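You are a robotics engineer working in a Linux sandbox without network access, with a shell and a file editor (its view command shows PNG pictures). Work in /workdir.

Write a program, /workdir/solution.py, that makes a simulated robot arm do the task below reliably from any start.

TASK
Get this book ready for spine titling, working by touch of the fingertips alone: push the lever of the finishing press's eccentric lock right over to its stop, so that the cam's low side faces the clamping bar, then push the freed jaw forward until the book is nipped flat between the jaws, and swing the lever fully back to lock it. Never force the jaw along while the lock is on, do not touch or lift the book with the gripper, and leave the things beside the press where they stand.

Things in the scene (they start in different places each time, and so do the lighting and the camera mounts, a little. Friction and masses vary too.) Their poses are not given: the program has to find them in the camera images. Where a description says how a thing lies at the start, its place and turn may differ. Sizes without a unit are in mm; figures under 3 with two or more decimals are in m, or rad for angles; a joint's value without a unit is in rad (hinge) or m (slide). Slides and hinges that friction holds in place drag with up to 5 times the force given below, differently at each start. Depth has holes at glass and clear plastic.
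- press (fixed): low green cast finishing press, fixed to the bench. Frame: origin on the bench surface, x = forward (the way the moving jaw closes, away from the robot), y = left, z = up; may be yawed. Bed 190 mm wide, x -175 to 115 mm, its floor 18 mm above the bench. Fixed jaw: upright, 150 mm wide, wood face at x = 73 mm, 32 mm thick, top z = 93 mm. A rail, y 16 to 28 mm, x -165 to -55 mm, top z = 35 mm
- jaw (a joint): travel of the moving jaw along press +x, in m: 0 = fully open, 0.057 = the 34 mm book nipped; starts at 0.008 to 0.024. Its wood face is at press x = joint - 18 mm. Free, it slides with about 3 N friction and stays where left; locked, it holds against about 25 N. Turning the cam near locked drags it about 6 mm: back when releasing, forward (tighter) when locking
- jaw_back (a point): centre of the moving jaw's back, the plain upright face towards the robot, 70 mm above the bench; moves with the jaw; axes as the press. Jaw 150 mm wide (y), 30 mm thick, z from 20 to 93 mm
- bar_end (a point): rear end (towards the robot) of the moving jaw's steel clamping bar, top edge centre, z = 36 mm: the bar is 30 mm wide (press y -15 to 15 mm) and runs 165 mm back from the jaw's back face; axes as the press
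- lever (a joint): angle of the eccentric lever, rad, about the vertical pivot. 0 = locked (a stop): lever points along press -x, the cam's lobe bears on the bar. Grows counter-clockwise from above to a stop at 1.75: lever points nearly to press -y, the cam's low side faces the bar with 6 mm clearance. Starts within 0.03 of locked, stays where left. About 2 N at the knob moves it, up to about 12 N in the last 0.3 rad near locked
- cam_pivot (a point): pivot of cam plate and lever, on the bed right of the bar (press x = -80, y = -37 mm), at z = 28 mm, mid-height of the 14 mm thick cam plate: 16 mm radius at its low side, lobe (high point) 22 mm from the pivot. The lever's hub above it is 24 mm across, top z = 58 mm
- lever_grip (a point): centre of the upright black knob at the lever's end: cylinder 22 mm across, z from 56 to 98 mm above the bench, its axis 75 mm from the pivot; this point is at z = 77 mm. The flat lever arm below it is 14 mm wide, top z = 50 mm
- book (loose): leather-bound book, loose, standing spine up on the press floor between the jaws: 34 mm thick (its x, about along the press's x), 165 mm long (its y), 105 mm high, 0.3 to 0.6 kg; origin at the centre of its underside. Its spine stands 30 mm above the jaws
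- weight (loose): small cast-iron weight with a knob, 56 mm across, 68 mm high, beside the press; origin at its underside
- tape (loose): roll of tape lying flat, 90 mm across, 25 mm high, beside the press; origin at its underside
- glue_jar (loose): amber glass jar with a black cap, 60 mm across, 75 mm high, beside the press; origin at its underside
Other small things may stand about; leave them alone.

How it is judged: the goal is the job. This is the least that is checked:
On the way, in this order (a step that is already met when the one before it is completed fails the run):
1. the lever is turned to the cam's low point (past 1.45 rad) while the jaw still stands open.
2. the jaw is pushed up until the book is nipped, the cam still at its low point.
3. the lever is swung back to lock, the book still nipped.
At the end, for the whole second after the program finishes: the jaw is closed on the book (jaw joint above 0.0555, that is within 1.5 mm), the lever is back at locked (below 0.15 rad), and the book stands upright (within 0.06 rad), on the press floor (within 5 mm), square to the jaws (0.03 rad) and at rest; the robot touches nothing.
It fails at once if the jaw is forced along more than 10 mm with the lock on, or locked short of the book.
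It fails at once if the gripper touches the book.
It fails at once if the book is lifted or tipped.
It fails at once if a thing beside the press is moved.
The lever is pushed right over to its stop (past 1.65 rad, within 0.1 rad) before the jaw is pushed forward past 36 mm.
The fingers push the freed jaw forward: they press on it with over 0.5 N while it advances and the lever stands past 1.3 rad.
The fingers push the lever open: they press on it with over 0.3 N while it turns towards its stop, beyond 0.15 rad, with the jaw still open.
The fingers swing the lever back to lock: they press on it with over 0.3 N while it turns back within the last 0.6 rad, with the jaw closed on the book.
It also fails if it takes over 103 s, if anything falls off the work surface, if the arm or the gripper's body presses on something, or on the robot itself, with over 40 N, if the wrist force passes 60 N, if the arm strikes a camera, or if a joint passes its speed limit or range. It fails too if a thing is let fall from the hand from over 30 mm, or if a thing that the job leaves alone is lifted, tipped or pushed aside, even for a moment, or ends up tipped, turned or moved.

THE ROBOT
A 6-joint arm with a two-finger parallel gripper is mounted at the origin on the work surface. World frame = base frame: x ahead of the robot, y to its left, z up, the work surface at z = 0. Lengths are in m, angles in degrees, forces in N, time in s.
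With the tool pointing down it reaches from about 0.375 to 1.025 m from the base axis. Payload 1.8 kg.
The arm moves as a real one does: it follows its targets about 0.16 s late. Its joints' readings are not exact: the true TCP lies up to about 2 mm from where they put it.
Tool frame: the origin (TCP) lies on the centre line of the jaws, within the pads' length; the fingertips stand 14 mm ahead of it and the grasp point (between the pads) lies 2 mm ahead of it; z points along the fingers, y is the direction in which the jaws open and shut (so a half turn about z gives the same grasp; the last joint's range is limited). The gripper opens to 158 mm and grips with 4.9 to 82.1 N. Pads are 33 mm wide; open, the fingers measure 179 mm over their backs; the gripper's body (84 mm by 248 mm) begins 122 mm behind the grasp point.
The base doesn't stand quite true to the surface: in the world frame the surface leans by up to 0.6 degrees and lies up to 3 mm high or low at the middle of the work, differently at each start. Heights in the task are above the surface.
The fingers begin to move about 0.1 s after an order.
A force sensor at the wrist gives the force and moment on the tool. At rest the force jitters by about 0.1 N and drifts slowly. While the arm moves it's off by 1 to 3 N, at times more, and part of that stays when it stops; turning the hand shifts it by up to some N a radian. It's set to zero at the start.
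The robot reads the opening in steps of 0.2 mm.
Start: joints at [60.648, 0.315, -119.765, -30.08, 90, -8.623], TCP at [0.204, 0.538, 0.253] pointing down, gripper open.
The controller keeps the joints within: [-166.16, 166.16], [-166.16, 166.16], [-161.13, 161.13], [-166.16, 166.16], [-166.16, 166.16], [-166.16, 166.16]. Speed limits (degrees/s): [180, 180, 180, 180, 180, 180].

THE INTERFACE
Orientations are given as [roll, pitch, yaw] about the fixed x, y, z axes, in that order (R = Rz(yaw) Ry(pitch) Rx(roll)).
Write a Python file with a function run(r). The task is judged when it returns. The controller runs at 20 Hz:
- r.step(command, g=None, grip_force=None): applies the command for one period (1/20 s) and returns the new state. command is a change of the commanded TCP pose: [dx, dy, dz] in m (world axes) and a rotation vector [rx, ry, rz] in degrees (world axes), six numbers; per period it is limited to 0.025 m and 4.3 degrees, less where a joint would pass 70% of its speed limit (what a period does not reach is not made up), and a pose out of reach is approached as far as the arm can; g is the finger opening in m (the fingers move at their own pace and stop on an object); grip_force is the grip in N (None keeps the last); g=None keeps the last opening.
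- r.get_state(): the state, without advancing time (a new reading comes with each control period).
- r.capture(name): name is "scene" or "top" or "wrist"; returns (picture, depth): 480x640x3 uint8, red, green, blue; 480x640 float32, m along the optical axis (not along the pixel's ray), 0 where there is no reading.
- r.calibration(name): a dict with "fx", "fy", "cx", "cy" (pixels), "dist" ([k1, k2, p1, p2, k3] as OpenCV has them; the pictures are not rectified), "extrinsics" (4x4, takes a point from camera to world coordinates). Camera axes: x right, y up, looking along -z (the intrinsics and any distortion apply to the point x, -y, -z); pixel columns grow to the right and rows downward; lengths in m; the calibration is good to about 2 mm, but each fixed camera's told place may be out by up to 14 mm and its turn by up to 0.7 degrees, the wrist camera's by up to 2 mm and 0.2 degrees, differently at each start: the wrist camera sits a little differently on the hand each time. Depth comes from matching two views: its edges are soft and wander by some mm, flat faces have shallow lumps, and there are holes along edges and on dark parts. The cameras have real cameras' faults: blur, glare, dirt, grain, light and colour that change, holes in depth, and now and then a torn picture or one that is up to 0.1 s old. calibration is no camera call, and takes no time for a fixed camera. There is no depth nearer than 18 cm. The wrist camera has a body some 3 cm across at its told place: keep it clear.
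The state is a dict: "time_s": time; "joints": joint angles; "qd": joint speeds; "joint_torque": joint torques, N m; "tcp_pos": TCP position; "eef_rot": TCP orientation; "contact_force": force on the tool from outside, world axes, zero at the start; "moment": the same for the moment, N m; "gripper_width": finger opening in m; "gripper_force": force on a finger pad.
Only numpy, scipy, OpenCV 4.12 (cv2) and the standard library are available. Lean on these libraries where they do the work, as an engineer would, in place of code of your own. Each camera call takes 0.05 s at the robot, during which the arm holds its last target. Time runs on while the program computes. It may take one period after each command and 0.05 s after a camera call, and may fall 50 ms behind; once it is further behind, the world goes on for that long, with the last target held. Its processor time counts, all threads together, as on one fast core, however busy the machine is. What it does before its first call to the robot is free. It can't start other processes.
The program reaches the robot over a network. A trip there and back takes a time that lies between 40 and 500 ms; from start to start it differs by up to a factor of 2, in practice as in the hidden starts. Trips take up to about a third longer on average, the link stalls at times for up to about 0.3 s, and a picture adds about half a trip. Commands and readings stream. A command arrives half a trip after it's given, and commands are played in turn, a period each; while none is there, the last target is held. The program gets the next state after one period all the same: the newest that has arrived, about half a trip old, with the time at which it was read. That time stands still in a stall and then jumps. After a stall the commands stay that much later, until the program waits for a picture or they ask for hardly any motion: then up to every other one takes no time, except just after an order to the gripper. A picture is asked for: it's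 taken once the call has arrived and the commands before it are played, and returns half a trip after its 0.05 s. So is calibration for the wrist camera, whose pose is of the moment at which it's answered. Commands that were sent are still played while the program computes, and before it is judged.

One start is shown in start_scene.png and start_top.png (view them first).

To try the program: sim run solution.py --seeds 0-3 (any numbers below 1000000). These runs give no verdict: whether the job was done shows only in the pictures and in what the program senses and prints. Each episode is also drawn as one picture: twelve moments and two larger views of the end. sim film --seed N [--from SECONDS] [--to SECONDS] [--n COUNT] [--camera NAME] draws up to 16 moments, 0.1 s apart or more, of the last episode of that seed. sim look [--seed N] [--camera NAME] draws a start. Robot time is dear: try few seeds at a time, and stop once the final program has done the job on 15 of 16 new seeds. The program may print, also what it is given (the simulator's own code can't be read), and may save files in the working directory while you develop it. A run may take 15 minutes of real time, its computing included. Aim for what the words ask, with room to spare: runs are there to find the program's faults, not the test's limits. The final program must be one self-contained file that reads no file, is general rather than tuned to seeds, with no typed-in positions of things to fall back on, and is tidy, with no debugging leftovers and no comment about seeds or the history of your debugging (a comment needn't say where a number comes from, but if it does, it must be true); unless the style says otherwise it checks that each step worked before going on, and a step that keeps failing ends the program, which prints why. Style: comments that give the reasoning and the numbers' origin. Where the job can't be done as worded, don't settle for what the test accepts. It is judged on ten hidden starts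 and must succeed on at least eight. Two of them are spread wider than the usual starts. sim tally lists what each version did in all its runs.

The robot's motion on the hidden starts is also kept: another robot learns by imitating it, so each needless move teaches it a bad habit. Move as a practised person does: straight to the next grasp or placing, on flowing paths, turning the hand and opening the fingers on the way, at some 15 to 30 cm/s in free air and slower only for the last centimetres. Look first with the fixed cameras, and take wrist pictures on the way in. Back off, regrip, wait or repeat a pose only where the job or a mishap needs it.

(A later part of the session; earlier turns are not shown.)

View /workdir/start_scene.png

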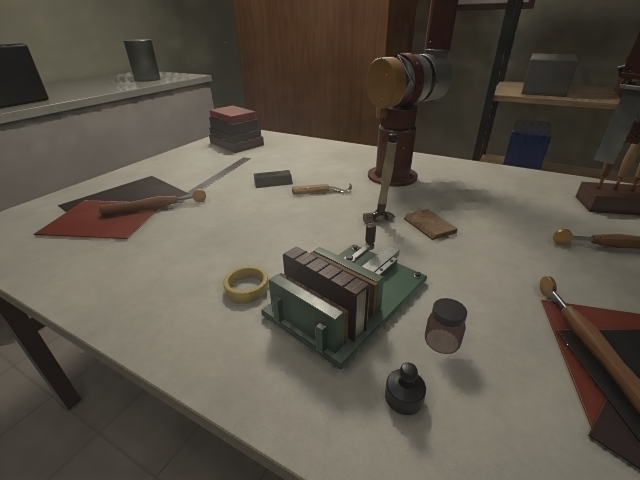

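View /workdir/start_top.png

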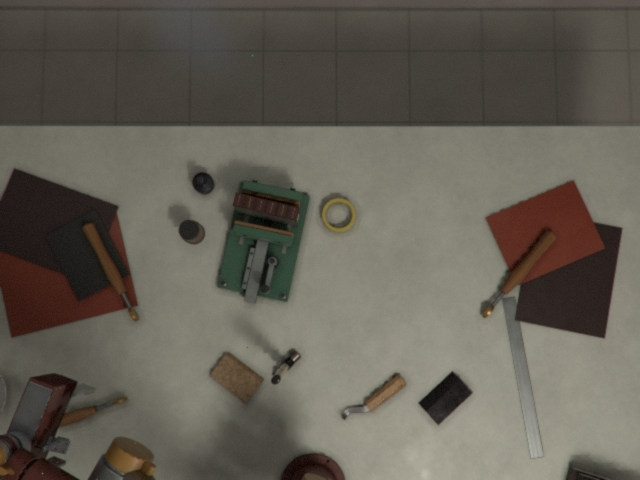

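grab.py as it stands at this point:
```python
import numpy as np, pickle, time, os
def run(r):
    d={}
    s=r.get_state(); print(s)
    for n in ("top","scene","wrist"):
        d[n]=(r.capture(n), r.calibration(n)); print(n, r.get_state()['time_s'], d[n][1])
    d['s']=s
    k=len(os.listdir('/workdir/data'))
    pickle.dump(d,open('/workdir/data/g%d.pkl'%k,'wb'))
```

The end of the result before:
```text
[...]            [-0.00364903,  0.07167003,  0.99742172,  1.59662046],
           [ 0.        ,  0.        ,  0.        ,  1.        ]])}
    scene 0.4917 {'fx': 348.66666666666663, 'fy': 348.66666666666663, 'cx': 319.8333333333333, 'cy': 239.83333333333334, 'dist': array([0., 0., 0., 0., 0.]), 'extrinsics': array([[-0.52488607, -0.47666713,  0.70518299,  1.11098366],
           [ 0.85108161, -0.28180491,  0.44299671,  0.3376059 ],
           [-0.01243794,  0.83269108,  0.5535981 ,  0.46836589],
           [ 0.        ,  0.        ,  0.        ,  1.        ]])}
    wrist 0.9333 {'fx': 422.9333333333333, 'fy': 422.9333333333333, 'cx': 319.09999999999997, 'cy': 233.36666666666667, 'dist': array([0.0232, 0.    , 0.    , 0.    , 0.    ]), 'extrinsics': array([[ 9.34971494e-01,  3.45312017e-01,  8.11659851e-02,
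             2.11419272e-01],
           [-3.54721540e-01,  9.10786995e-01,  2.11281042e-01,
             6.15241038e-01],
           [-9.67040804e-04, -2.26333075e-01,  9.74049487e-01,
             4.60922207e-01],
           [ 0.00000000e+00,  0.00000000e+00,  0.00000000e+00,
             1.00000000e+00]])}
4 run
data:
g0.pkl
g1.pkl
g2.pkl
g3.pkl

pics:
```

```bash
cd /workdir; cat > v.py <<'E'
import pickle,cv2,numpy as np
def cloud(dep,cal):
    v,u=np.mgrid[:480,:640]
    K=np.array([[cal['fx'],0,cal['cx']],[0,cal['fy'],cal['cy']],[0,0,1]])
    n=cv2.undistortPoints(np.stack([u,v],-1).reshape(-1,1,2).astype(np.float32),K,np.array(cal['dist'])).reshape(480,640,2)
    P=np.stack([n[...,0]*dep,-n[...,1]*dep,-dep],-1)
    E=cal['extrinsics']; return P@E[:3,:3].T+E[:3,3]
if __name__=='__main__':
  rows=[]
  for k in range(4):
    d=pickle.load(open(f'data/g{k}.pkl','rb'))
    (im,dep),cal=d['top']; P=cloud(dep,cal)
    h=cv2.applyColorMap(np.clip((P[...,2]+.02)/.16*255,0,255).astype(np.uint8),cv2.COLORMAP_TURBO); h[dep==0]=0
    a=np.vstack([im[120:400,170:450,::-1],h[120:400,170:450]])
    rows.append(cv2.resize(a,None,fx=1.7,fy=1.7,interpolation=cv2.INTER_CUBIC))
  cv2.imwrite('a.png',np.hstack(rows))
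  rows=[]
  for k in range(4):
    d=pickle.load(open(f'data/g{k}.pkl','rb'))
    rows.append(np.vstack([d['scene'][0][0],d['wrist'][0][0]])[...,::-1])
  cv2.imwrite('b.png',np.hstack(rows[:3]))
E
python3 v.py
```

View /workdir/a.png

View /workdir/b.png

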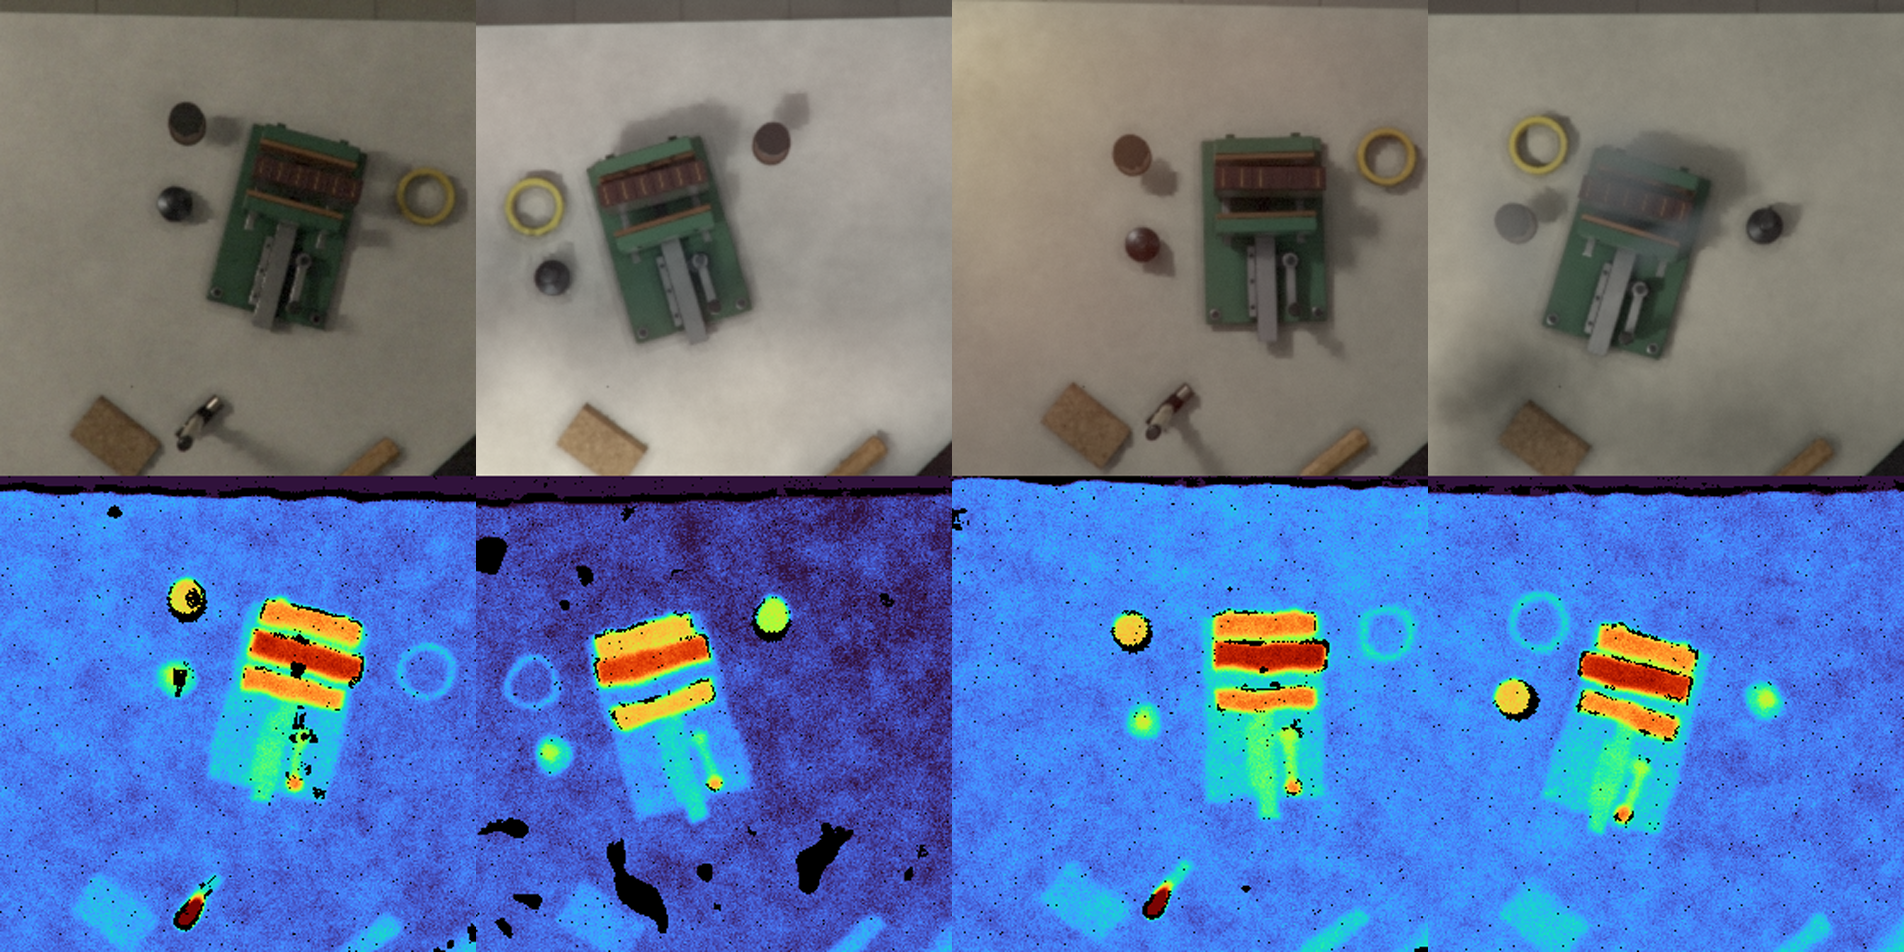

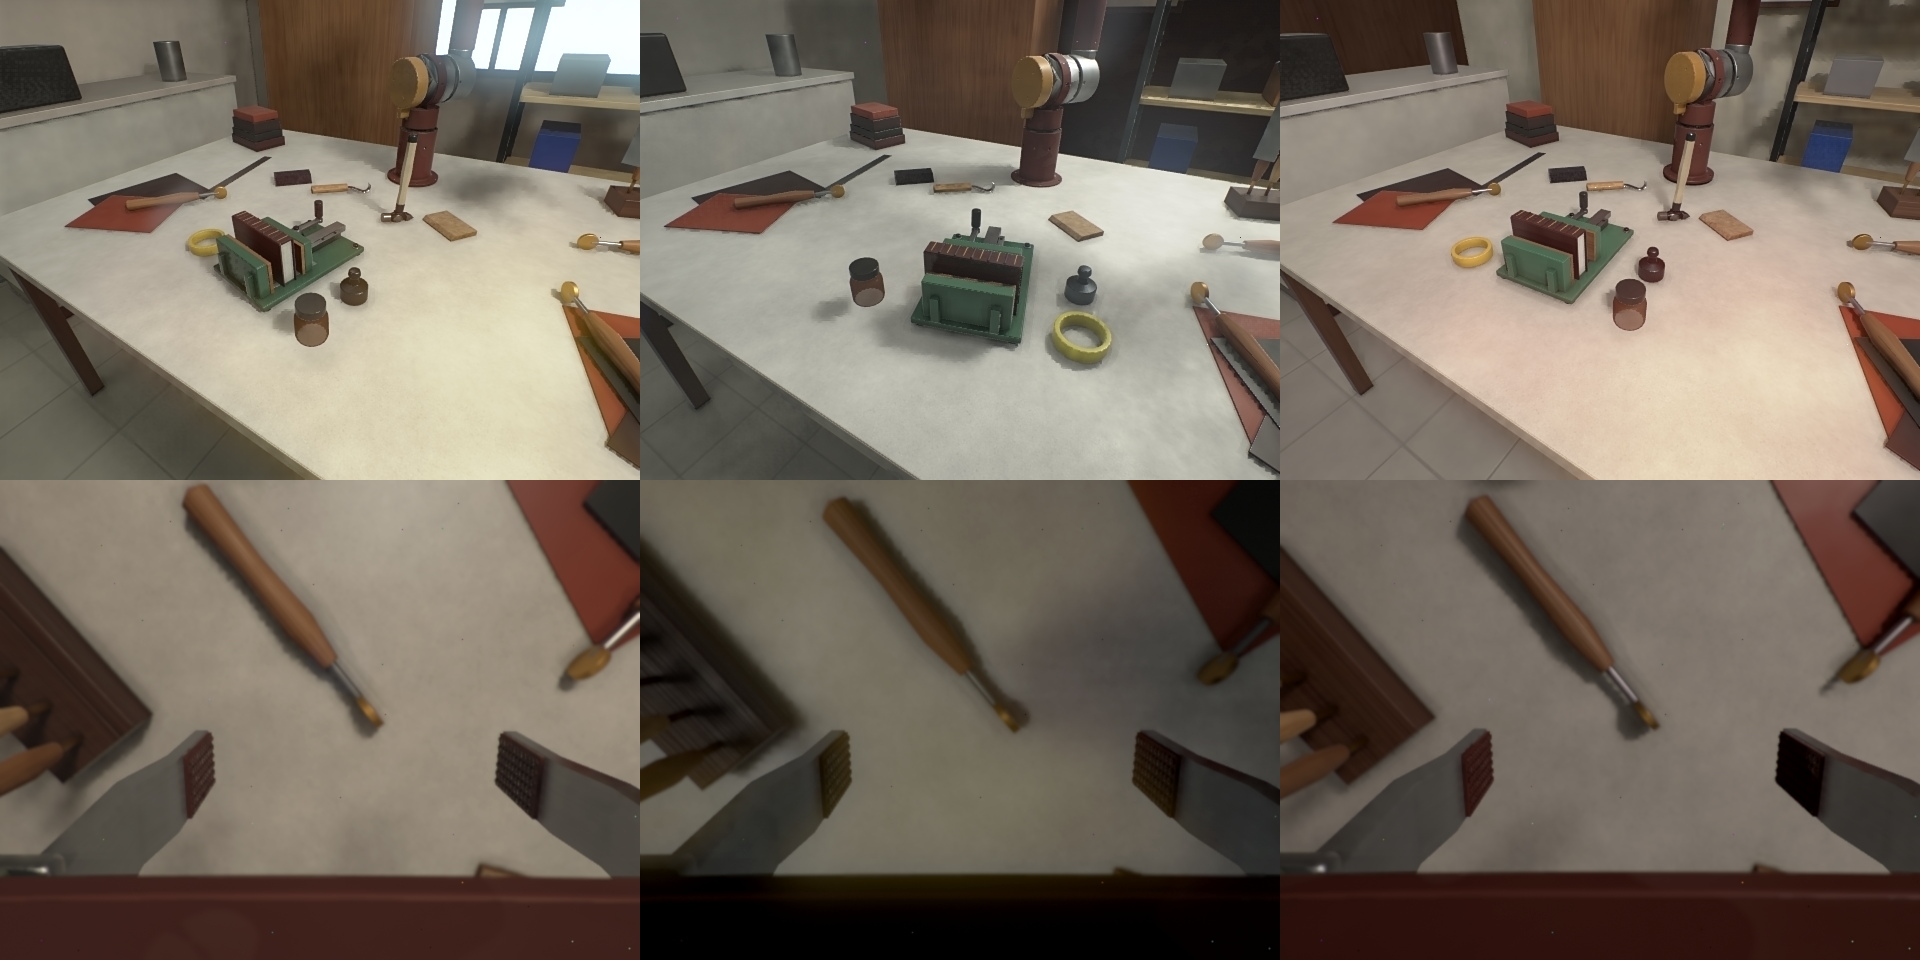

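```bash
cd /workdir; cat > c.py <<'E'
import pickle,cv2,numpy as np,time
from v import cloud
CELL=.004
X0,X1,Y0,Y1=0.1,1.0,-0.5,0.7
def plane(P):
    c=np.array([0,0,np.median(P[:,2])]);A=np.c_[P[:,:2],np.ones(len(P))]
    for tol in (.02,.01,.006):
        k=abs(P[:,2]-A@c)<tol; c=np.linalg.lstsq(A[k],P[k,2],rcond=None)[0]
    return c
def hmap(dep,cal):
    P=cloud(dep,cal)[dep>0]
    P=P[(P[:,0]>X0)&(P[:,0]<X1)&(P[:,1]>Y0)&(P[:,1]<Y1)&(P[:,2]>-.06)]
    c=plane(P[::7]); P[:,2]-=P[:,:2]@c[:2]+c[2]
    n=(int(round((X1-X0)/CELL)),int(round((Y1-Y0)/CELL)))
    i=((P[:,0]-X0)/CELL).astype(int)*n[1]+((P[:,1]-Y0)/CELL).astype(int)
    cnt=np.bincount(i,minlength=n[0]*n[1]).reshape(n);s=np.bincount(i,P[:,2],n[0]*n[1]).reshape(n)
    from scipy import ndimage
    H=s/np.maximum(cnt,1); idx=ndimage.distance_transform_edt(cnt==0,return_distances=False,return_indices=True)
    return H[tuple(idx)].astype(np.float32),P,c
B=[(-175,115,-95,95,18),(73,105,-75,75,93),(-32,-2,-75,75,93),(27,61,-82,82,123),(-197,-32,-15,15,36),(-165,-55,16,28,35),(-155,-68,-44,-30,50),(-165,-145,-47,-27,98)]
def coarse(H):
    g=np.arange(-55,56)*CELL*1000;gx,gy=np.meshgrid(g,g,indexing='ij');best=(-1,)
    for a in np.radians(np.arange(-60,61,4)):
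        x=gx*np.cos(a)+gy*np.sin(a)-30;y=-gx*np.sin(a)+gy*np.cos(a);T=np.zeros_like(x,np.float32)
        for b in B: T[(x>b[0])&(x<b[1])&(y>b[2])&(y<b[3])]=b[4]/1000
        S=cv2.matchTemplate(np.clip(H,0,.13),T,cv2.TM_CCOEFF_NORMED);_,m,_,l=cv2.minMaxLoc(S)
        if m>best[0]: best=(m,X0+(l[1]+55.5)*CELL+.03*np.cos(a),Y0+(l[0]+55.5)*CELL+.03*np.sin(a),a)
    return best
if __name__=='__main__':
  for k in range(4):
    d=pickle.load(open(f'data/g{k}.pkl','rb'))
    (im,dep),cal=d['top'];t=time.time();H,P,c=hmap(dep,cal);b=coarse(H);print(c,b,np.degrees(b[3]),time.time()-t)
    q=P[(P[:,2]>.14)&(abs(P[:,1])<.3)]
    if len(q):print(len(q),q.min(0),q.max(0))
    (im,dep),cal=d['scene'];Q=cloud(dep,cal)[dep>0];q=Q[(Q[:,2]>.14)&(abs(Q[:,1])<.3)&(Q[:,0]>.2)&(Q[:,2]<.4)]
    if len(q):print(' scene',len(q),q.min(0),q.max(0))
E
python3 c.py
```

```text
[0.00560004 0.00994628 0.00028884] (0.8263232707977295, np.float64(0.6548378508781496), np.float64(-0.07026912067450998), np.float64(-0.2792526803190927)) -16.0 0.31824779510498047
806 [ 0.10176354 -0.00696788  0.14118317] [0.32552485 0.29991804 0.58479561]
 scene 291 [0.24793397 0.0740286  0.14004373] [0.30788724 0.09649191 0.22048599]
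[-0.0119698   0.01131432 -0.00123386] (0.862529456615448, np.float64(0.6188378508781496), np.float64(0.12226912067450997), np.float64(0.2792526803190927)) 16.0 0.09097170829772949
201 [0.16076757 0.27853786 0.47840684] [0.19471618 0.29993898 0.57311207]
[ 0.00694655 -0.00329244  0.00387393] (0.8689706921577454, np.float64(0.6159269215077947), np.float64(-0.0839073057876762), np.float64(0.06981317007977318)) 4.0 0.08502769470214844
1397 [ 0.10030724 -0.01355432  0.14009958] [0.31036856 0.29998131 0.60503322]
 scene 297 [0.25226084 0.07056182 0.14000299] [0.3155536  0.09340722 0.21915874]
[-0.00328757  0.00922004  0.00723988] (0.8698163628578186, np.float64(0.6108378508781496), np.float64(0.06973087932548998), np.float64(-0.2792526803190927)) -16.0 0.08389568328857422
479 [0.18329501 0.26729281 0.46391994] [0.22252325 0.29993999 0.5727617 ]
```

```bash
cd /workdir; cat > ex.py <<'E'
import numpy as np, pickle, time, os, cv2
from scipy.spatial.transform import Rotation as Rot
E
sed -n '/^def cloud/,/return P@/p' v.py >> ex.py; sed -n '/^CELL/,/^    return best/p' c.py >> ex.py
cat >> ex.py <<'E'
def run(r):
    d={'log':[],'pics':[]}
    im,dep=r.capture('top');cal=r.calibration('top');d['top']=((im,dep),cal)
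    H,P,c=hmap(dep,cal);_,x,y,a=coarse(H);d['coarse']=(x,y,a)
    s=r.get_state();print(s['tcp_pos'],s['eef_rot'])
    cur=np.r_[s['tcp_pos'],s['eef_rot'][2]];d['s0']=s
    def W(px,py,z,yaw): return np.array([x+px*np.cos(a)-py*np.sin(a),y+px*np.sin(a)+py*np.cos(a),z,np.degrees(a)+yaw])
    def go(t,T,hold=0):
        nonlocal cur
        n=int(T*20);c0=cur.copy()
        for i in range(1,n+1+hold):
            u=min(1,i/n);p=c0+(t-c0)*(3*u*u-2*u**3);e=p-cur;cur=p
            s=r.step([e[0],e[1],e[2],0,0,e[3]],g=0.0,grip_force=40);d['log'].append((cur.copy(),s))
    def pic():
        s0=r.get_state();p=r.capture('wrist');s1=r.get_state();c=r.calibration('wrist');s2=r.get_state()
        d['pics'].append((p,c,s0,s1,s2));print(cur,s0['time_s'],s1['time_s'],s2['time_s'],s1['tcp_pos'],s2['tcp_pos'],s2['eef_rot'])
    go(W(-.12,.09,.24,30),2.5,10);pic()
    go(W(-.14,.03,.18,0),1,10);pic()
    go(W(-.10,0,.22,0),1,10);pic()
    go(W(-.10,0,.22,90),1.5,10);pic()
    go(np.array([.8,.15,.25,120]),2,10);d['scene']=(r.capture('scene'),r.calibration('scene'),r.get_state())
    go(np.array([.8,.15,.25,30]),2,10);d['scene2']=(r.capture('scene'),r.calibration('scene'),r.get_state())
    k=len(os.listdir('/workdir/data'))
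    pickle.dump(d,open('/workdir/data/e%d.pkl'%k,'wb'))
E
sim run ex.py --seeds 0-1; ls data
cat > v2.py <<'E'
import pickle,cv2,numpy as np
from v import cloud
d=pickle.load(open('data/e4.pkl','rb'))
rows=[]
for (im,dep),cal,*_ in d['pics'][:3]:
    P=cloud(dep,cal)
    h=cv2.applyColorMap(np.clip((P[...,2]+.02)/.16*255,0,255).astype(np.uint8),cv2.COLORMAP_TURBO); h[dep==0]=0
    rows.append(np.vstack([im[...,::-1],h]))
cv2.imwrite('a.png',np.hstack(rows))
cv2.imwrite('b.png',cv2.resize(np.hstack([d[k][0][0][:300,100:540,::-1] for k in('scene','scene2')]),None,fx=2.2,fy=2.2,interpolation=cv2.INTER_CUBIC))
E
python3 v2.py
```

View /workdir/a.png

View /workdir/b.png

```text
seed 0: ran (16.93 s, 0.12 s of it while the program computed)
  peaks (forces smoothed over 0.04 s; joint_speed as a share of its limit): {'wrist_N': 2.53, 'joint_speed': 0.48}
  printed:
    [0.19970473 0.53107417 0.24214757] [-179.79935532    1.29843967   69.2736194 ]
    [ 0.52029381  0.18932091  0.24       14.        ] 3.3167 3.6 3.75 [0.5239686  0.19620675 0.25035027] [0.52404027 0.19611001 0.25035148] [-1.79997468e+02  1.34352305e-03  1.40047146e+01]
    [  0.48453033   0.13715796   0.18       -16.        ] 5.2417 5.5083 5.6583 [0.48852403 0.14397839 0.19053094] [0.48840455 0.14395963 0.19045091] [-1.79994773e+02 -9.41131980e-03 -1.59959188e+01]
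    [  0.51471168   0.09729461   0.22       -16.        ] 7.1583 7.4333 7.575 [0.51840353 0.10412007 0.23021111] [0.51843931 0.1041202  0.23024684] [ 1.79997359e+02  1.36692634e-02 -1.59905179e+01]
    [ 0.51471168  0.09729461  0.22       74.        ] 9.575 9.8583 10.0 [0.51860864 0.10377732 0.23059064] [0.51856293 0.10368673 0.23058437] [ 1.79981498e+02 -1.21379605e-02  7.31032076e+01]
seed 1: ran (16.87 s, 0.12 s of it while the program computed)
  peaks (forces smoothed over 0.04 s; joint_speed as a share of its limit): {'wrist_N': 1.58, 'joint_speed': 0.48}
  printed:
    [0.20245313 0.53610805 0.25116015] [-179.93626744    0.37907399   69.277313  ]
    [ 0.47867909  0.17570619  0.24       46.        ] 3.3 3.5917 3.7167 [0.47963093 0.17753114 0.24132931] [0.47967739 0.17746162 0.24133283] [-1.79997123e+02  8.03788423e-04  4.60029463e+01]
    [ 0.47599209  0.11251774  0.18       16.        ] 5.2167 5.4917 5.625 [0.47725703 0.11432075 0.18166794] [0.47715909 0.11431477 0.1815821 ] [ 1.79993923e+02 -2.77142634e-02  1.60093753e+01]
    [ 0.52271168  0.09470539  0.22       16.        ] 7.125 7.4 7.5333 [0.5236616  0.09645731 0.22125425] [0.52370126 0.09645022 0.22129261] [-1.79998188e+02  7.05794038e-03  1.60010042e+01]
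    [5.22711681e-01 9.47053851e-02 2.20000000e-01 1.06000000e+02] 9.5333 9.8167 9.95 [0.52372825 0.09646785 0.22132322] [0.52372701 0.09646592 0.22131892] [-1.79995529e+02 -3.64494069e-03  1.05145706e+02]
seed 0 drawn, picture: /workdir/pics/film_6_0.png
seed 1 drawn, picture: /workdir/pics/film_6_1.png
2 run
e4.pkl
e5.pkl
g0.pkl
g1.pkl
g2.pkl
g3.pkl
```

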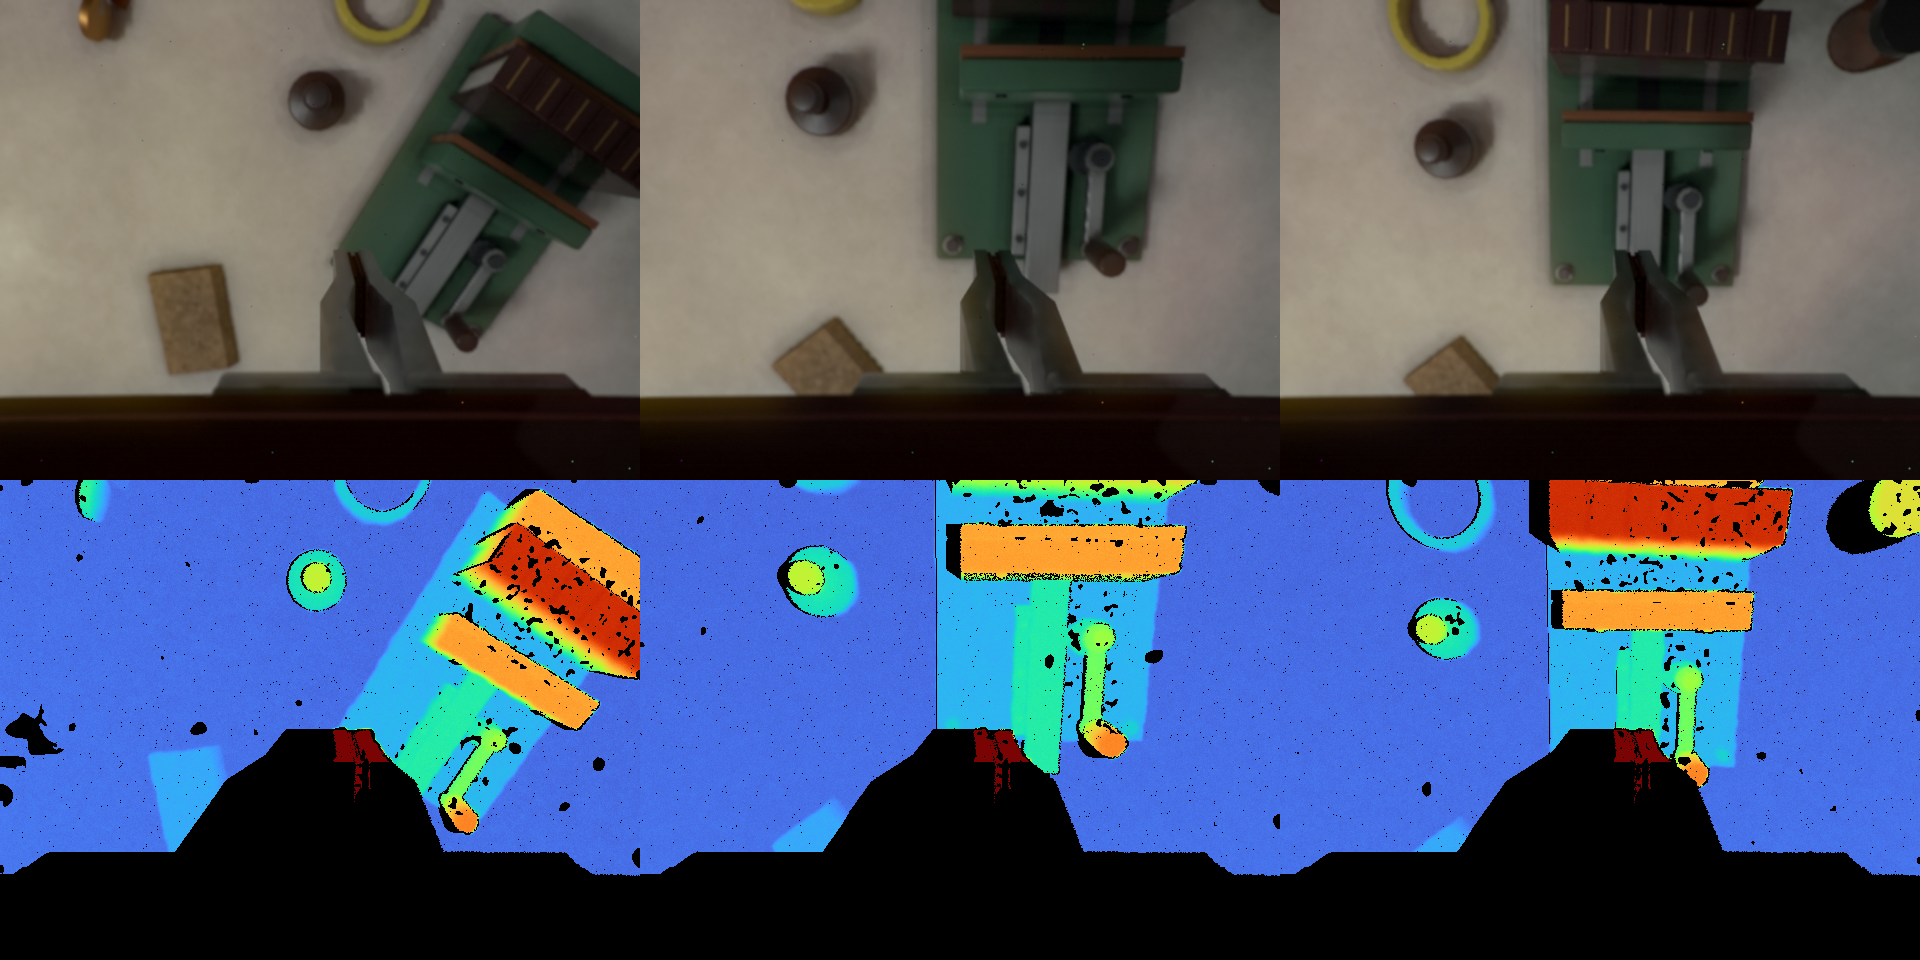

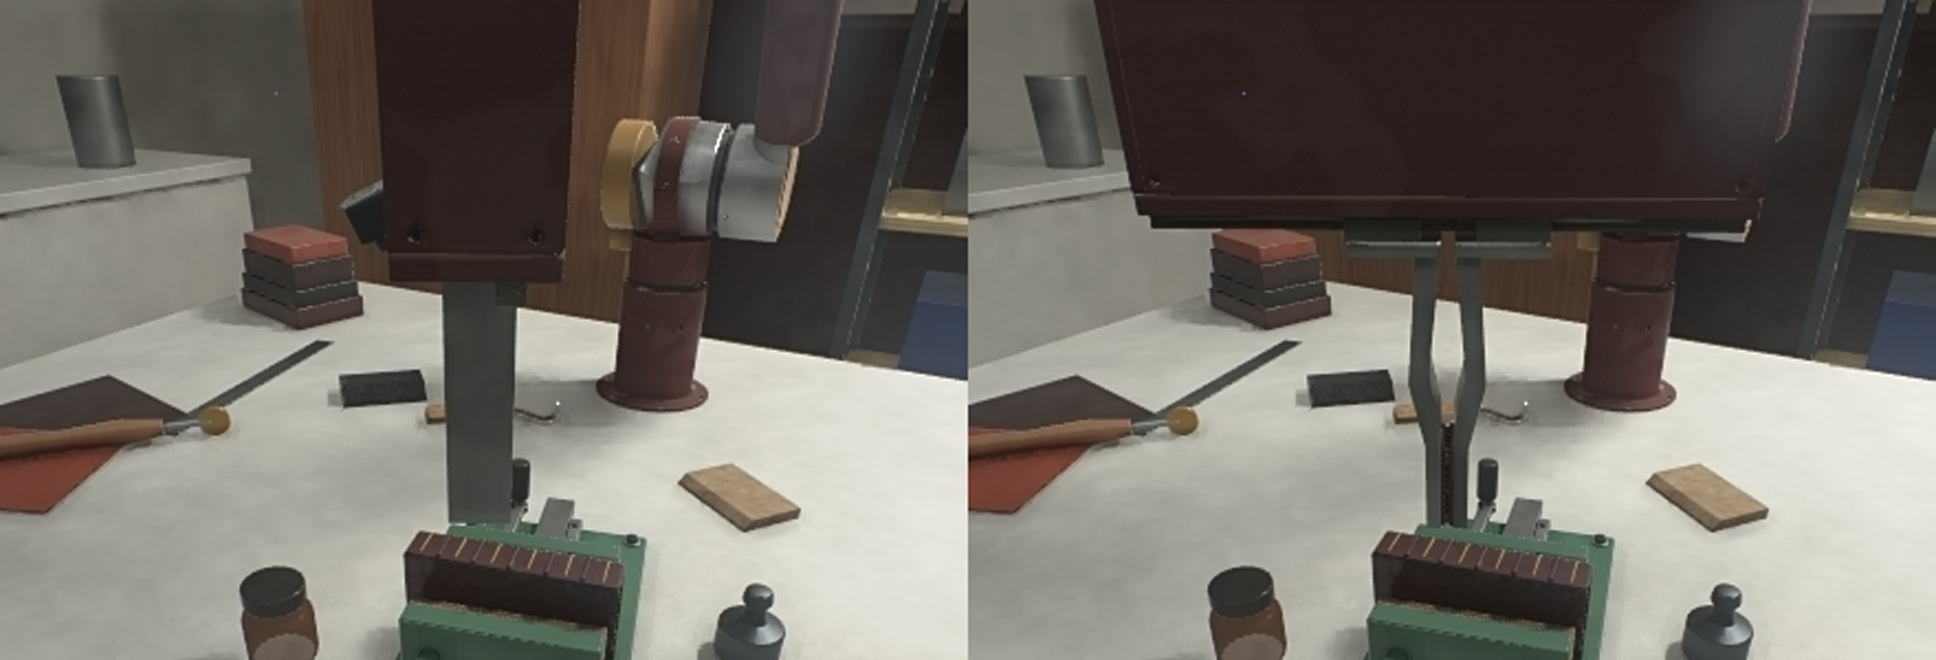

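```bash
cd /workdir; cat > v3.py <<'E'
import pickle,cv2,numpy as np
from v import cloud
from scipy.spatial.transform import Rotation as Rot
np.set_printoptions(precision=4,suppress=True,linewidth=200)
for f in ('e4','e5'):
  d=pickle.load(open(f'data/{f}.pkl','rb'))
  print(d['coarse'])
  for (im,dep),cal,s0,s1,s2 in d['pics']:
    R=Rot.from_euler('xyz',s2['eef_rot'],degrees=True).as_matrix();E=cal['extrinsics']
    print(R.T@(E[:3,3]-s2['tcp_pos']),Rot.from_matrix(R.T@E[:3,:3]).as_euler('xyz',degrees=True),s2['gripper_width'])
  (im,dep),cal,s0,s1,s2=d['pics'][0]
  R=Rot.from_euler('xyz',s2['eef_rot'],degrees=True).as_matrix()
  P=(cloud(dep,cal)[dep>0]-s2['tcp_pos'])@R;P=P[P[:,2]<.03]
  for z in np.arange(-.03,.02,.005):
    q=P[(P[:,2]>z)&(P[:,2]<z+.005)]
    if len(q)>5:print('w',round(z,3),len(q),np.percentile(q[:,1],[1,99]),np.percentile(q[:,0],[5,50,95]))
  (im,dep),cal,s=d['scene2'];R=Rot.from_euler('xyz',s['eef_rot'],degrees=True).as_matrix()
  P=(cloud(dep,cal)[dep>0]-s['tcp_pos'])@R;P=P[(abs(P[:,0])<.06)&(abs(P[:,1])<.15)]
  for z in np.arange(-.14,.03,.01):
    q=P[(P[:,2]>z)&(P[:,2]<z+.01)]
    if len(q)>5:print('s',round(z,3),len(q),np.percentile(q[:,1],[1,99]))
d=pickle.load(open('data/e5.pkl','rb'))
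for c,s in d['log'][:92:2]: print(s['time_s'],c,s['tcp_pos']-c[:3],s['eef_rot'],s['contact_force'],s['gripper_width'])
E
python3 v3.py
```

```text
(np.float64(0.6188378508781496), np.float64(0.12226912067450997), np.float64(0.2792526803190927))
[ 0.075  -0.0201 -0.2135] [167.5824   0.0415  90.0414] 0.0005369999999999999
[ 0.075  -0.0201 -0.2135] [167.5818   0.0412  90.0419] 0.0005369999999999999
[ 0.075  -0.0201 -0.2135] [167.5824   0.0412  90.0416] 0.0005369999999999999
[ 0.075  -0.0201 -0.2135] [167.582    0.0414  90.0421] 0.0005369999999999999
w -0.03 203 [-0.0122  0.0081] [-0.0001  0.015   0.0162]
w -0.025 117 [-0.0121  0.0084] [0.014  0.0158 0.0162]
w -0.02 119 [-0.0119  0.0094] [0.0141 0.0158 0.0162]
w -0.015 108 [-0.0116  0.0093] [0.0138 0.0158 0.0163]
w -0.01 106 [-0.0124  0.0091] [0.0139 0.0159 0.0165]
w -0.005 95 [-0.0119  0.0066] [0.0143 0.0161 0.0165]
w 0.0 93 [-0.0121  0.0085] [0.0136 0.0161 0.0165]
w 0.005 75 [-0.0125  0.0147] [0.0137 0.016  0.0165]
w 0.01 15 [-0.0123  0.0107] [0.0098 0.0157 0.0159]
w 0.015 7 [-0.011   0.0073] [0.0141 0.0145 0.015 ]
s -0.14 3561 [-0.1141  0.1255]
s -0.13 2109 [-0.1128  0.1251]
s -0.12 879 [-0.1067  0.1045]
s -0.11 232 [-0.0291  0.0185]
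s -0.1 204 [-0.0097  0.0195]
s -0.09 188 [-0.0103  0.0197]
s -0.08 180 [-0.0103  0.0208]
s -0.07 170 [-0.0111  0.0219]
s -0.06 218 [-0.0121  0.022 ]
s -0.05 215 [-0.0125  0.0201]
s -0.04 156 [-0.0087  0.0177]
s -0.03 178 [-0.0078  0.0152]
s -0.02 165 [-0.0061  0.0142]
s -0.01 150 [-0.0057  0.0143]
s 0.0 136 [-0.0063  0.0143]
s 0.01 119 [-0.0056  0.0144]
s 0.02 22 [-0.0061  0.0143]
(np.float64(0.6108378508781496), np.float64(0.06973087932548998), np.float64(-0.2792526803190927))
[ 0.075  -0.0201 -0.2135] [167.5819   0.0411  90.0417] 0.0005369999999999999
[ 0.075  -0.0201 -0.2135] [167.5824   0.041   90.0417] 0.0005369999999999999
[ 0.075  -0.0201 -0.2135] [167.5824   0.0413  90.0415] 0.0005369999999999999
[ 0.075  -0.0201 -0.2135] [167.5817   0.0406  90.0417] 0.0005369999999999999
w -0.03 212 [-0.0098  0.0107] [-0.0012  0.0147  0.0162]
w -0.025 131 [-0.0106  0.01  ] [0.0145 0.0157 0.0163]
w -0.02 121 [-0.0102  0.0111] [0.0142 0.0158 0.0165]
w -0.015 112 [-0.0101  0.0104] [0.0139 0.0157 0.0166]
w -0.01 105 [-0.01    0.0103] [0.0135 0.0157 0.0166]
w -0.005 97 [-0.0102  0.0119] [0.014  0.0158 0.0166]
w 0.0 95 [-0.0105  0.01  ] [0.0147 0.0158 0.0166]
w 0.005 67 [-0.0103  0.0124] [0.0138 0.0158 0.0165]
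w 0.01 23 [-0.0099  0.0114] [0.0146 0.0153 0.0157]
s -0.14 1139 [-0.1144  0.1224]
s -0.13 310 [-0.1036  0.1323]
s -0.12 209 [-0.009   0.0186]
s -0.11 187 [-0.0109  0.0187]
s -0.1 187 [-0.0117  0.0198]
s -0.09 179 [-0.0134  0.0199]
s -0.08 191 [-0.0139  0.0212]
s -0.07 200 [-0.0137  0.0202]
s -0.06 190 [-0.0105  0.0181]
s -0.05 136 [-0.0098  0.0149]
s -0.04 166 [-0.0061  0.0128]
s -0.03 133 [-0.0069  0.0128]
s -0.02 133 [-0.0067  0.0129]
s -0.01 127 [-0.0072  0.0129]
s 0.0 59 [-0.0072  0.013 ]
s 0.01 7 [-0.007  -0.0032]
s 0.02 7 [-0.0062  0.0149]
0.3583 [ 0.2001  0.5307  0.2421 69.2082] [0.0002 0.0014 0.0015] [-179.8325    1.1084   69.2725] [-0.1098  0.0766  0.1225] 0.157878
0.4667 [ 0.203   0.5275  0.2421 68.7005] [-0.0032  0.0037  0.0002] [-179.8062    1.2701   69.2722] [-0.3857 -0.7833 -2.2291] 0.157878
0.5583 [ 0.2087  0.5215  0.2421 67.726 ] [-0.0085  0.0104  0.0014] [-179.8253    1.1305   69.2743] [-0.2494  0.0096 -0.4867] 0.157878
0.6667 [ 0.2168  0.5129  0.242  66.3269] [-0.0169  0.0184  0.0005] [-179.7706    1.242    69.2469] [-1.1418  0.3076 -2.0167] 0.13711399999999999
0.7167 [ 0.2271  0.5018  0.242  64.5457] [-0.0256  0.029   0.0019] [-179.8013    1.1113   69.0897] [-1.8069 -0.6693 -2.0594] 0.12297299999999999
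0.8667 [ 0.2394  0.4887  0.2419 62.425 ] [-0.0271  0.038   0.0088] [-179.9437    0.2737   67.649 ] [-0.6582 -0.5397 -1.0464] 0.078402
0.9667 [ 0.2535  0.4738  0.2418 60.0071] [-0.0344  0.046   0.0095] [-179.9246    0.1919   66.4838] [-2.3408 -0.2219 -2.2232] 0.048509
1.0583 [ 0.269   0.4573  0.2417 57.3345] [-0.0411  0.0536  0.0099] [-179.9673    0.1384   65.014 ] [-0.4808  1.2018 -1.2436] 0.020943
1.1667 [ 0.2857  0.4394  0.2416 54.4497] [-0.0449  0.0583  0.0105] [-179.9737    0.0515   62.837 ] [ 0.1932 -0.3016 -2.1253] 0.0023269999999999996
1.25 [ 0.3034  0.4205  0.2415 51.395 ] [-0.0512  0.0654  0.0108] [-179.9851    0.009    60.9013] [-0.8833  0.2296 -1.1924] 0.0005369999999999999
1.3667 [ 0.3219  0.4009  0.2413 48.213 ] [-0.0519  0.0668  0.0112] [-179.9976   -0.072    57.8912] [-0.4472  2.462  -2.3504] 0.0005369999999999999
1.4667 [ 0.3408  0.3807  0.2412 44.9462] [-0.0542  0.0698  0.0115] [179.9931  -0.1524  55.0701] [ 0.0641 -0.3304 -1.8617] 0.0005369999999999999
1.5667 [ 0.36    0.3602  0.2411 41.6368] [-0.0557  0.072   0.0119] [179.9818  -0.2354  52.0684] [-1.1707 -0.0302 -1.0287] 0.0005369999999999999
1.6667 [ 0.3792  0.3397  0.2409 38.3275] [-0.0564  0.0732  0.0122] [179.972   -0.3107  48.9285] [ 1.1272 -1.5993 -0.822 ] 0.0005369999999999999
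1.75 [ 0.3981  0.3195  0.2408 35.0606] [-0.0596  0.0769  0.0124] [179.9661  -0.3595  46.2367] [-0.274   1.0692 -1.5045] 0.0005369999999999999
1.8667 [ 0.4166  0.2999  0.2407 31.8786] [-0.0556  0.0729  0.0126] [179.9613  -0.3962  42.4021] [ 1.1667 -0.9756 -0.9286] 0.0005369999999999999
1.9667 [ 0.4343  0.281   0.2406 28.8239] [-0.0542  0.0713  0.0126] [179.961   -0.3911  39.0994] [ 1.7888 -2.018  -1.6286] 0.0005369999999999999
2.0583 [ 0.451   0.2631  0.2405 25.9391] [-0.0541  0.0701  0.0127] [179.9528  -0.3884  36.09  ] [ 0.9179 -0.4314 -0.8593] 0.0005369999999999999
2.1667 [ 0.4665  0.2466  0.2404 23.2665] [-0.0515  0.0642  0.0122] [179.9664  -0.3281  32.6345] [-0.8824 -0.7039 -1.711 ] 0.0005369999999999999
2.25 [ 0.4806  0.2317  0.2403 20.8486] [-0.0519  0.0626  0.011 ] [179.9777  -0.1506  30.0525] [ 1.1846 -0.9473 -0.1855] 0.0005369999999999999
2.3667 [ 0.4929  0.2186  0.2402 18.7279] [-0.0447  0.0546  0.0111] [179.9852  -0.093   26.6291] [-0.4114 -0.4336 -1.6028] 0.0005369999999999999
2.4583 [ 0.5032  0.2075  0.2401 16.9467] [-0.0412  0.05    0.0106] [179.9938   0.0157  24.1265] [-0.1081 -0.5687 -2.1016] 0.0005369999999999999
2.5667 [ 0.5113  0.1989  0.2401 15.5477] [-0.0337  0.042   0.0106] [179.9912   0.0182  21.4319] [ 0.4582 -1.3128 -0.4937] 0.0005369999999999999
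2.6667 [ 0.517   0.1929  0.24   14.5731] [-0.0267  0.0345  0.0106] [179.9884   0.0156  19.2429] [ 0.4857 -0.9294 -1.633 ] 0.0005369999999999999
2.7667 [ 0.5199  0.1897  0.24   14.0654] [-0.018   0.0265  0.0106] [179.9882   0.0009  17.393 ] [ 2.0549  0.8995 -2.6872] 0.0005369999999999999
2.8667 [ 0.5203  0.1893  0.24   14.    ] [-0.0087  0.0181  0.0106] [179.986   -0.0158  15.9223] [ 0.9247 -1.7202 -0.7892] 0.0005369999999999999
2.9583 [ 0.5203  0.1893  0.24   14.    ] [-0.0026  0.0122  0.0103] [179.9838   0.0201  14.9435] [ 0.4615 -0.9766 -0.6761] 0.0005369999999999999
3.0667 [ 0.5203  0.1893  0.24   14.    ] [0.0016 0.0082 0.0101] [179.985    0.0381  14.2819] [ 0.8106 -0.6231 -1.166 ] 0.0005369999999999999
3.1667 [ 0.5203  0.1893  0.24   14.    ] [0.003  0.0072 0.0101] [179.9995   0.0337  14.0867] [ 0.1466 -0.8331 -1.6259] 0.0005369999999999999
3.2667 [ 0.5203  0.1893  0.24   14.    ] [0.0033 0.007  0.0102] [-179.9977    0.0219   14.0432] [ 0.4586 -0.6941 -1.1621] 0.0005369999999999999
3.8 [ 0.52    0.1889  0.2396 13.7825] [0.004  0.0071 0.0108] [-179.9974    0.0015   14.0023] [ 0.2565 -0.6571 -1.3029] 0.0005369999999999999
3.8917 [ 0.5181  0.1862  0.2364 12.1775] [0.006  0.0099 0.014 ] [-179.9974    0.0011   13.9991] [ 0.2267 -0.6029 -1.3754] 0.0005369999999999999
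4.0 [0.5147 0.1812 0.2306 9.3125] [0.0094 0.0149 0.0198] [-179.9936   -0.0117   13.933 ] [-0.2332 -0.3352 -1.4404] 0.0005369999999999999
4.0917 [0.5102 0.1746 0.2231 5.5475] [0.015  0.0209 0.0278] [-179.991    -0.1781   13.3429] [ 0.2414 -0.7219 -1.1473] 0.0005369999999999999
4.1917 [0.5051 0.1671 0.2145 1.2425] [0.0202 0.0259 0.0345] [-179.9951   -0.376    11.7134] [ 2.0163 -1.6237  0.8232] 0.0005369999999999999
4.3 [ 0.4997  0.1593  0.2055 -3.2425] [0.0198 0.0281 0.0336] [-179.9957    0.1267    8.8037] [ 0.7594 -1.0829 -1.014 ] 0.0005369999999999999
4.4 [ 0.4946  0.1519  0.1969 -7.5475] [0.0209 0.0294 0.0351] [-179.997     0.0908    5.1973] [-0.5198  0.1992 -0.6482] 0.0005369999999999999
4.4917 [  0.4901   0.1453   0.1894 -11.3125] [0.0209 0.0292 0.0351] [179.9911   0.0832   1.3988] [ 0.7633  0.4697 -1.6942] 0.0005369999999999999
4.6 [  0.4867   0.1403   0.1836 -14.1775] [0.0185 0.0259 0.0312] [179.9746   0.1166  -3.2919] [ 1.3055 -0.2483 -1.2994] 0.0005369999999999999
4.7 [  0.4848   0.1375   0.1804 -15.7825] [0.0154 0.0213 0.0261] [179.9632   0.1207  -7.4449] [-0.0937 -2.7093 -0.9724] 0.0005369999999999999
4.7917 [  0.4845   0.1372   0.18   -16.    ] [0.0115 0.0158 0.0197] [179.9488   0.134  -10.7862] [ 0.1075 -1.6118 -1.9175] 0.0005369999999999999
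4.8917 [  0.4845   0.1372   0.18   -16.    ] [0.008  0.0108 0.014 ] [179.9329   0.1494 -13.5879] [ 0.5413 -1.7659 -0.9073] 0.0005369999999999999
4.9833 [  0.4845   0.1372   0.18   -16.    ] [0.0059 0.008  0.0109] [179.9248   0.1534 -15.1055] [ 1.1048 -1.4831 -1.2433] 0.0005369999999999999
5.1 [  0.4845   0.1372   0.18   -16.    ] [0.005  0.007  0.0104] [179.9767   0.0513 -15.7929] [ 0.041  -1.0384 -1.616 ] 0.0005369999999999999
5.2 [  0.4845   0.1372   0.18   -16.    ] [0.0048 0.0069 0.0107] [-179.9883   -0.0233  -15.944 ] [ 0.4098 -1.3403 -1.3076] 0.0005369999999999999
5.7083 [  0.4847   0.1369   0.1803 -16.    ] [0.0036 0.0071 0.0101] [-179.9955   -0.008   -15.9957] [ 0.585  -1.1376 -1.0947] 0.0005369999999999999
```

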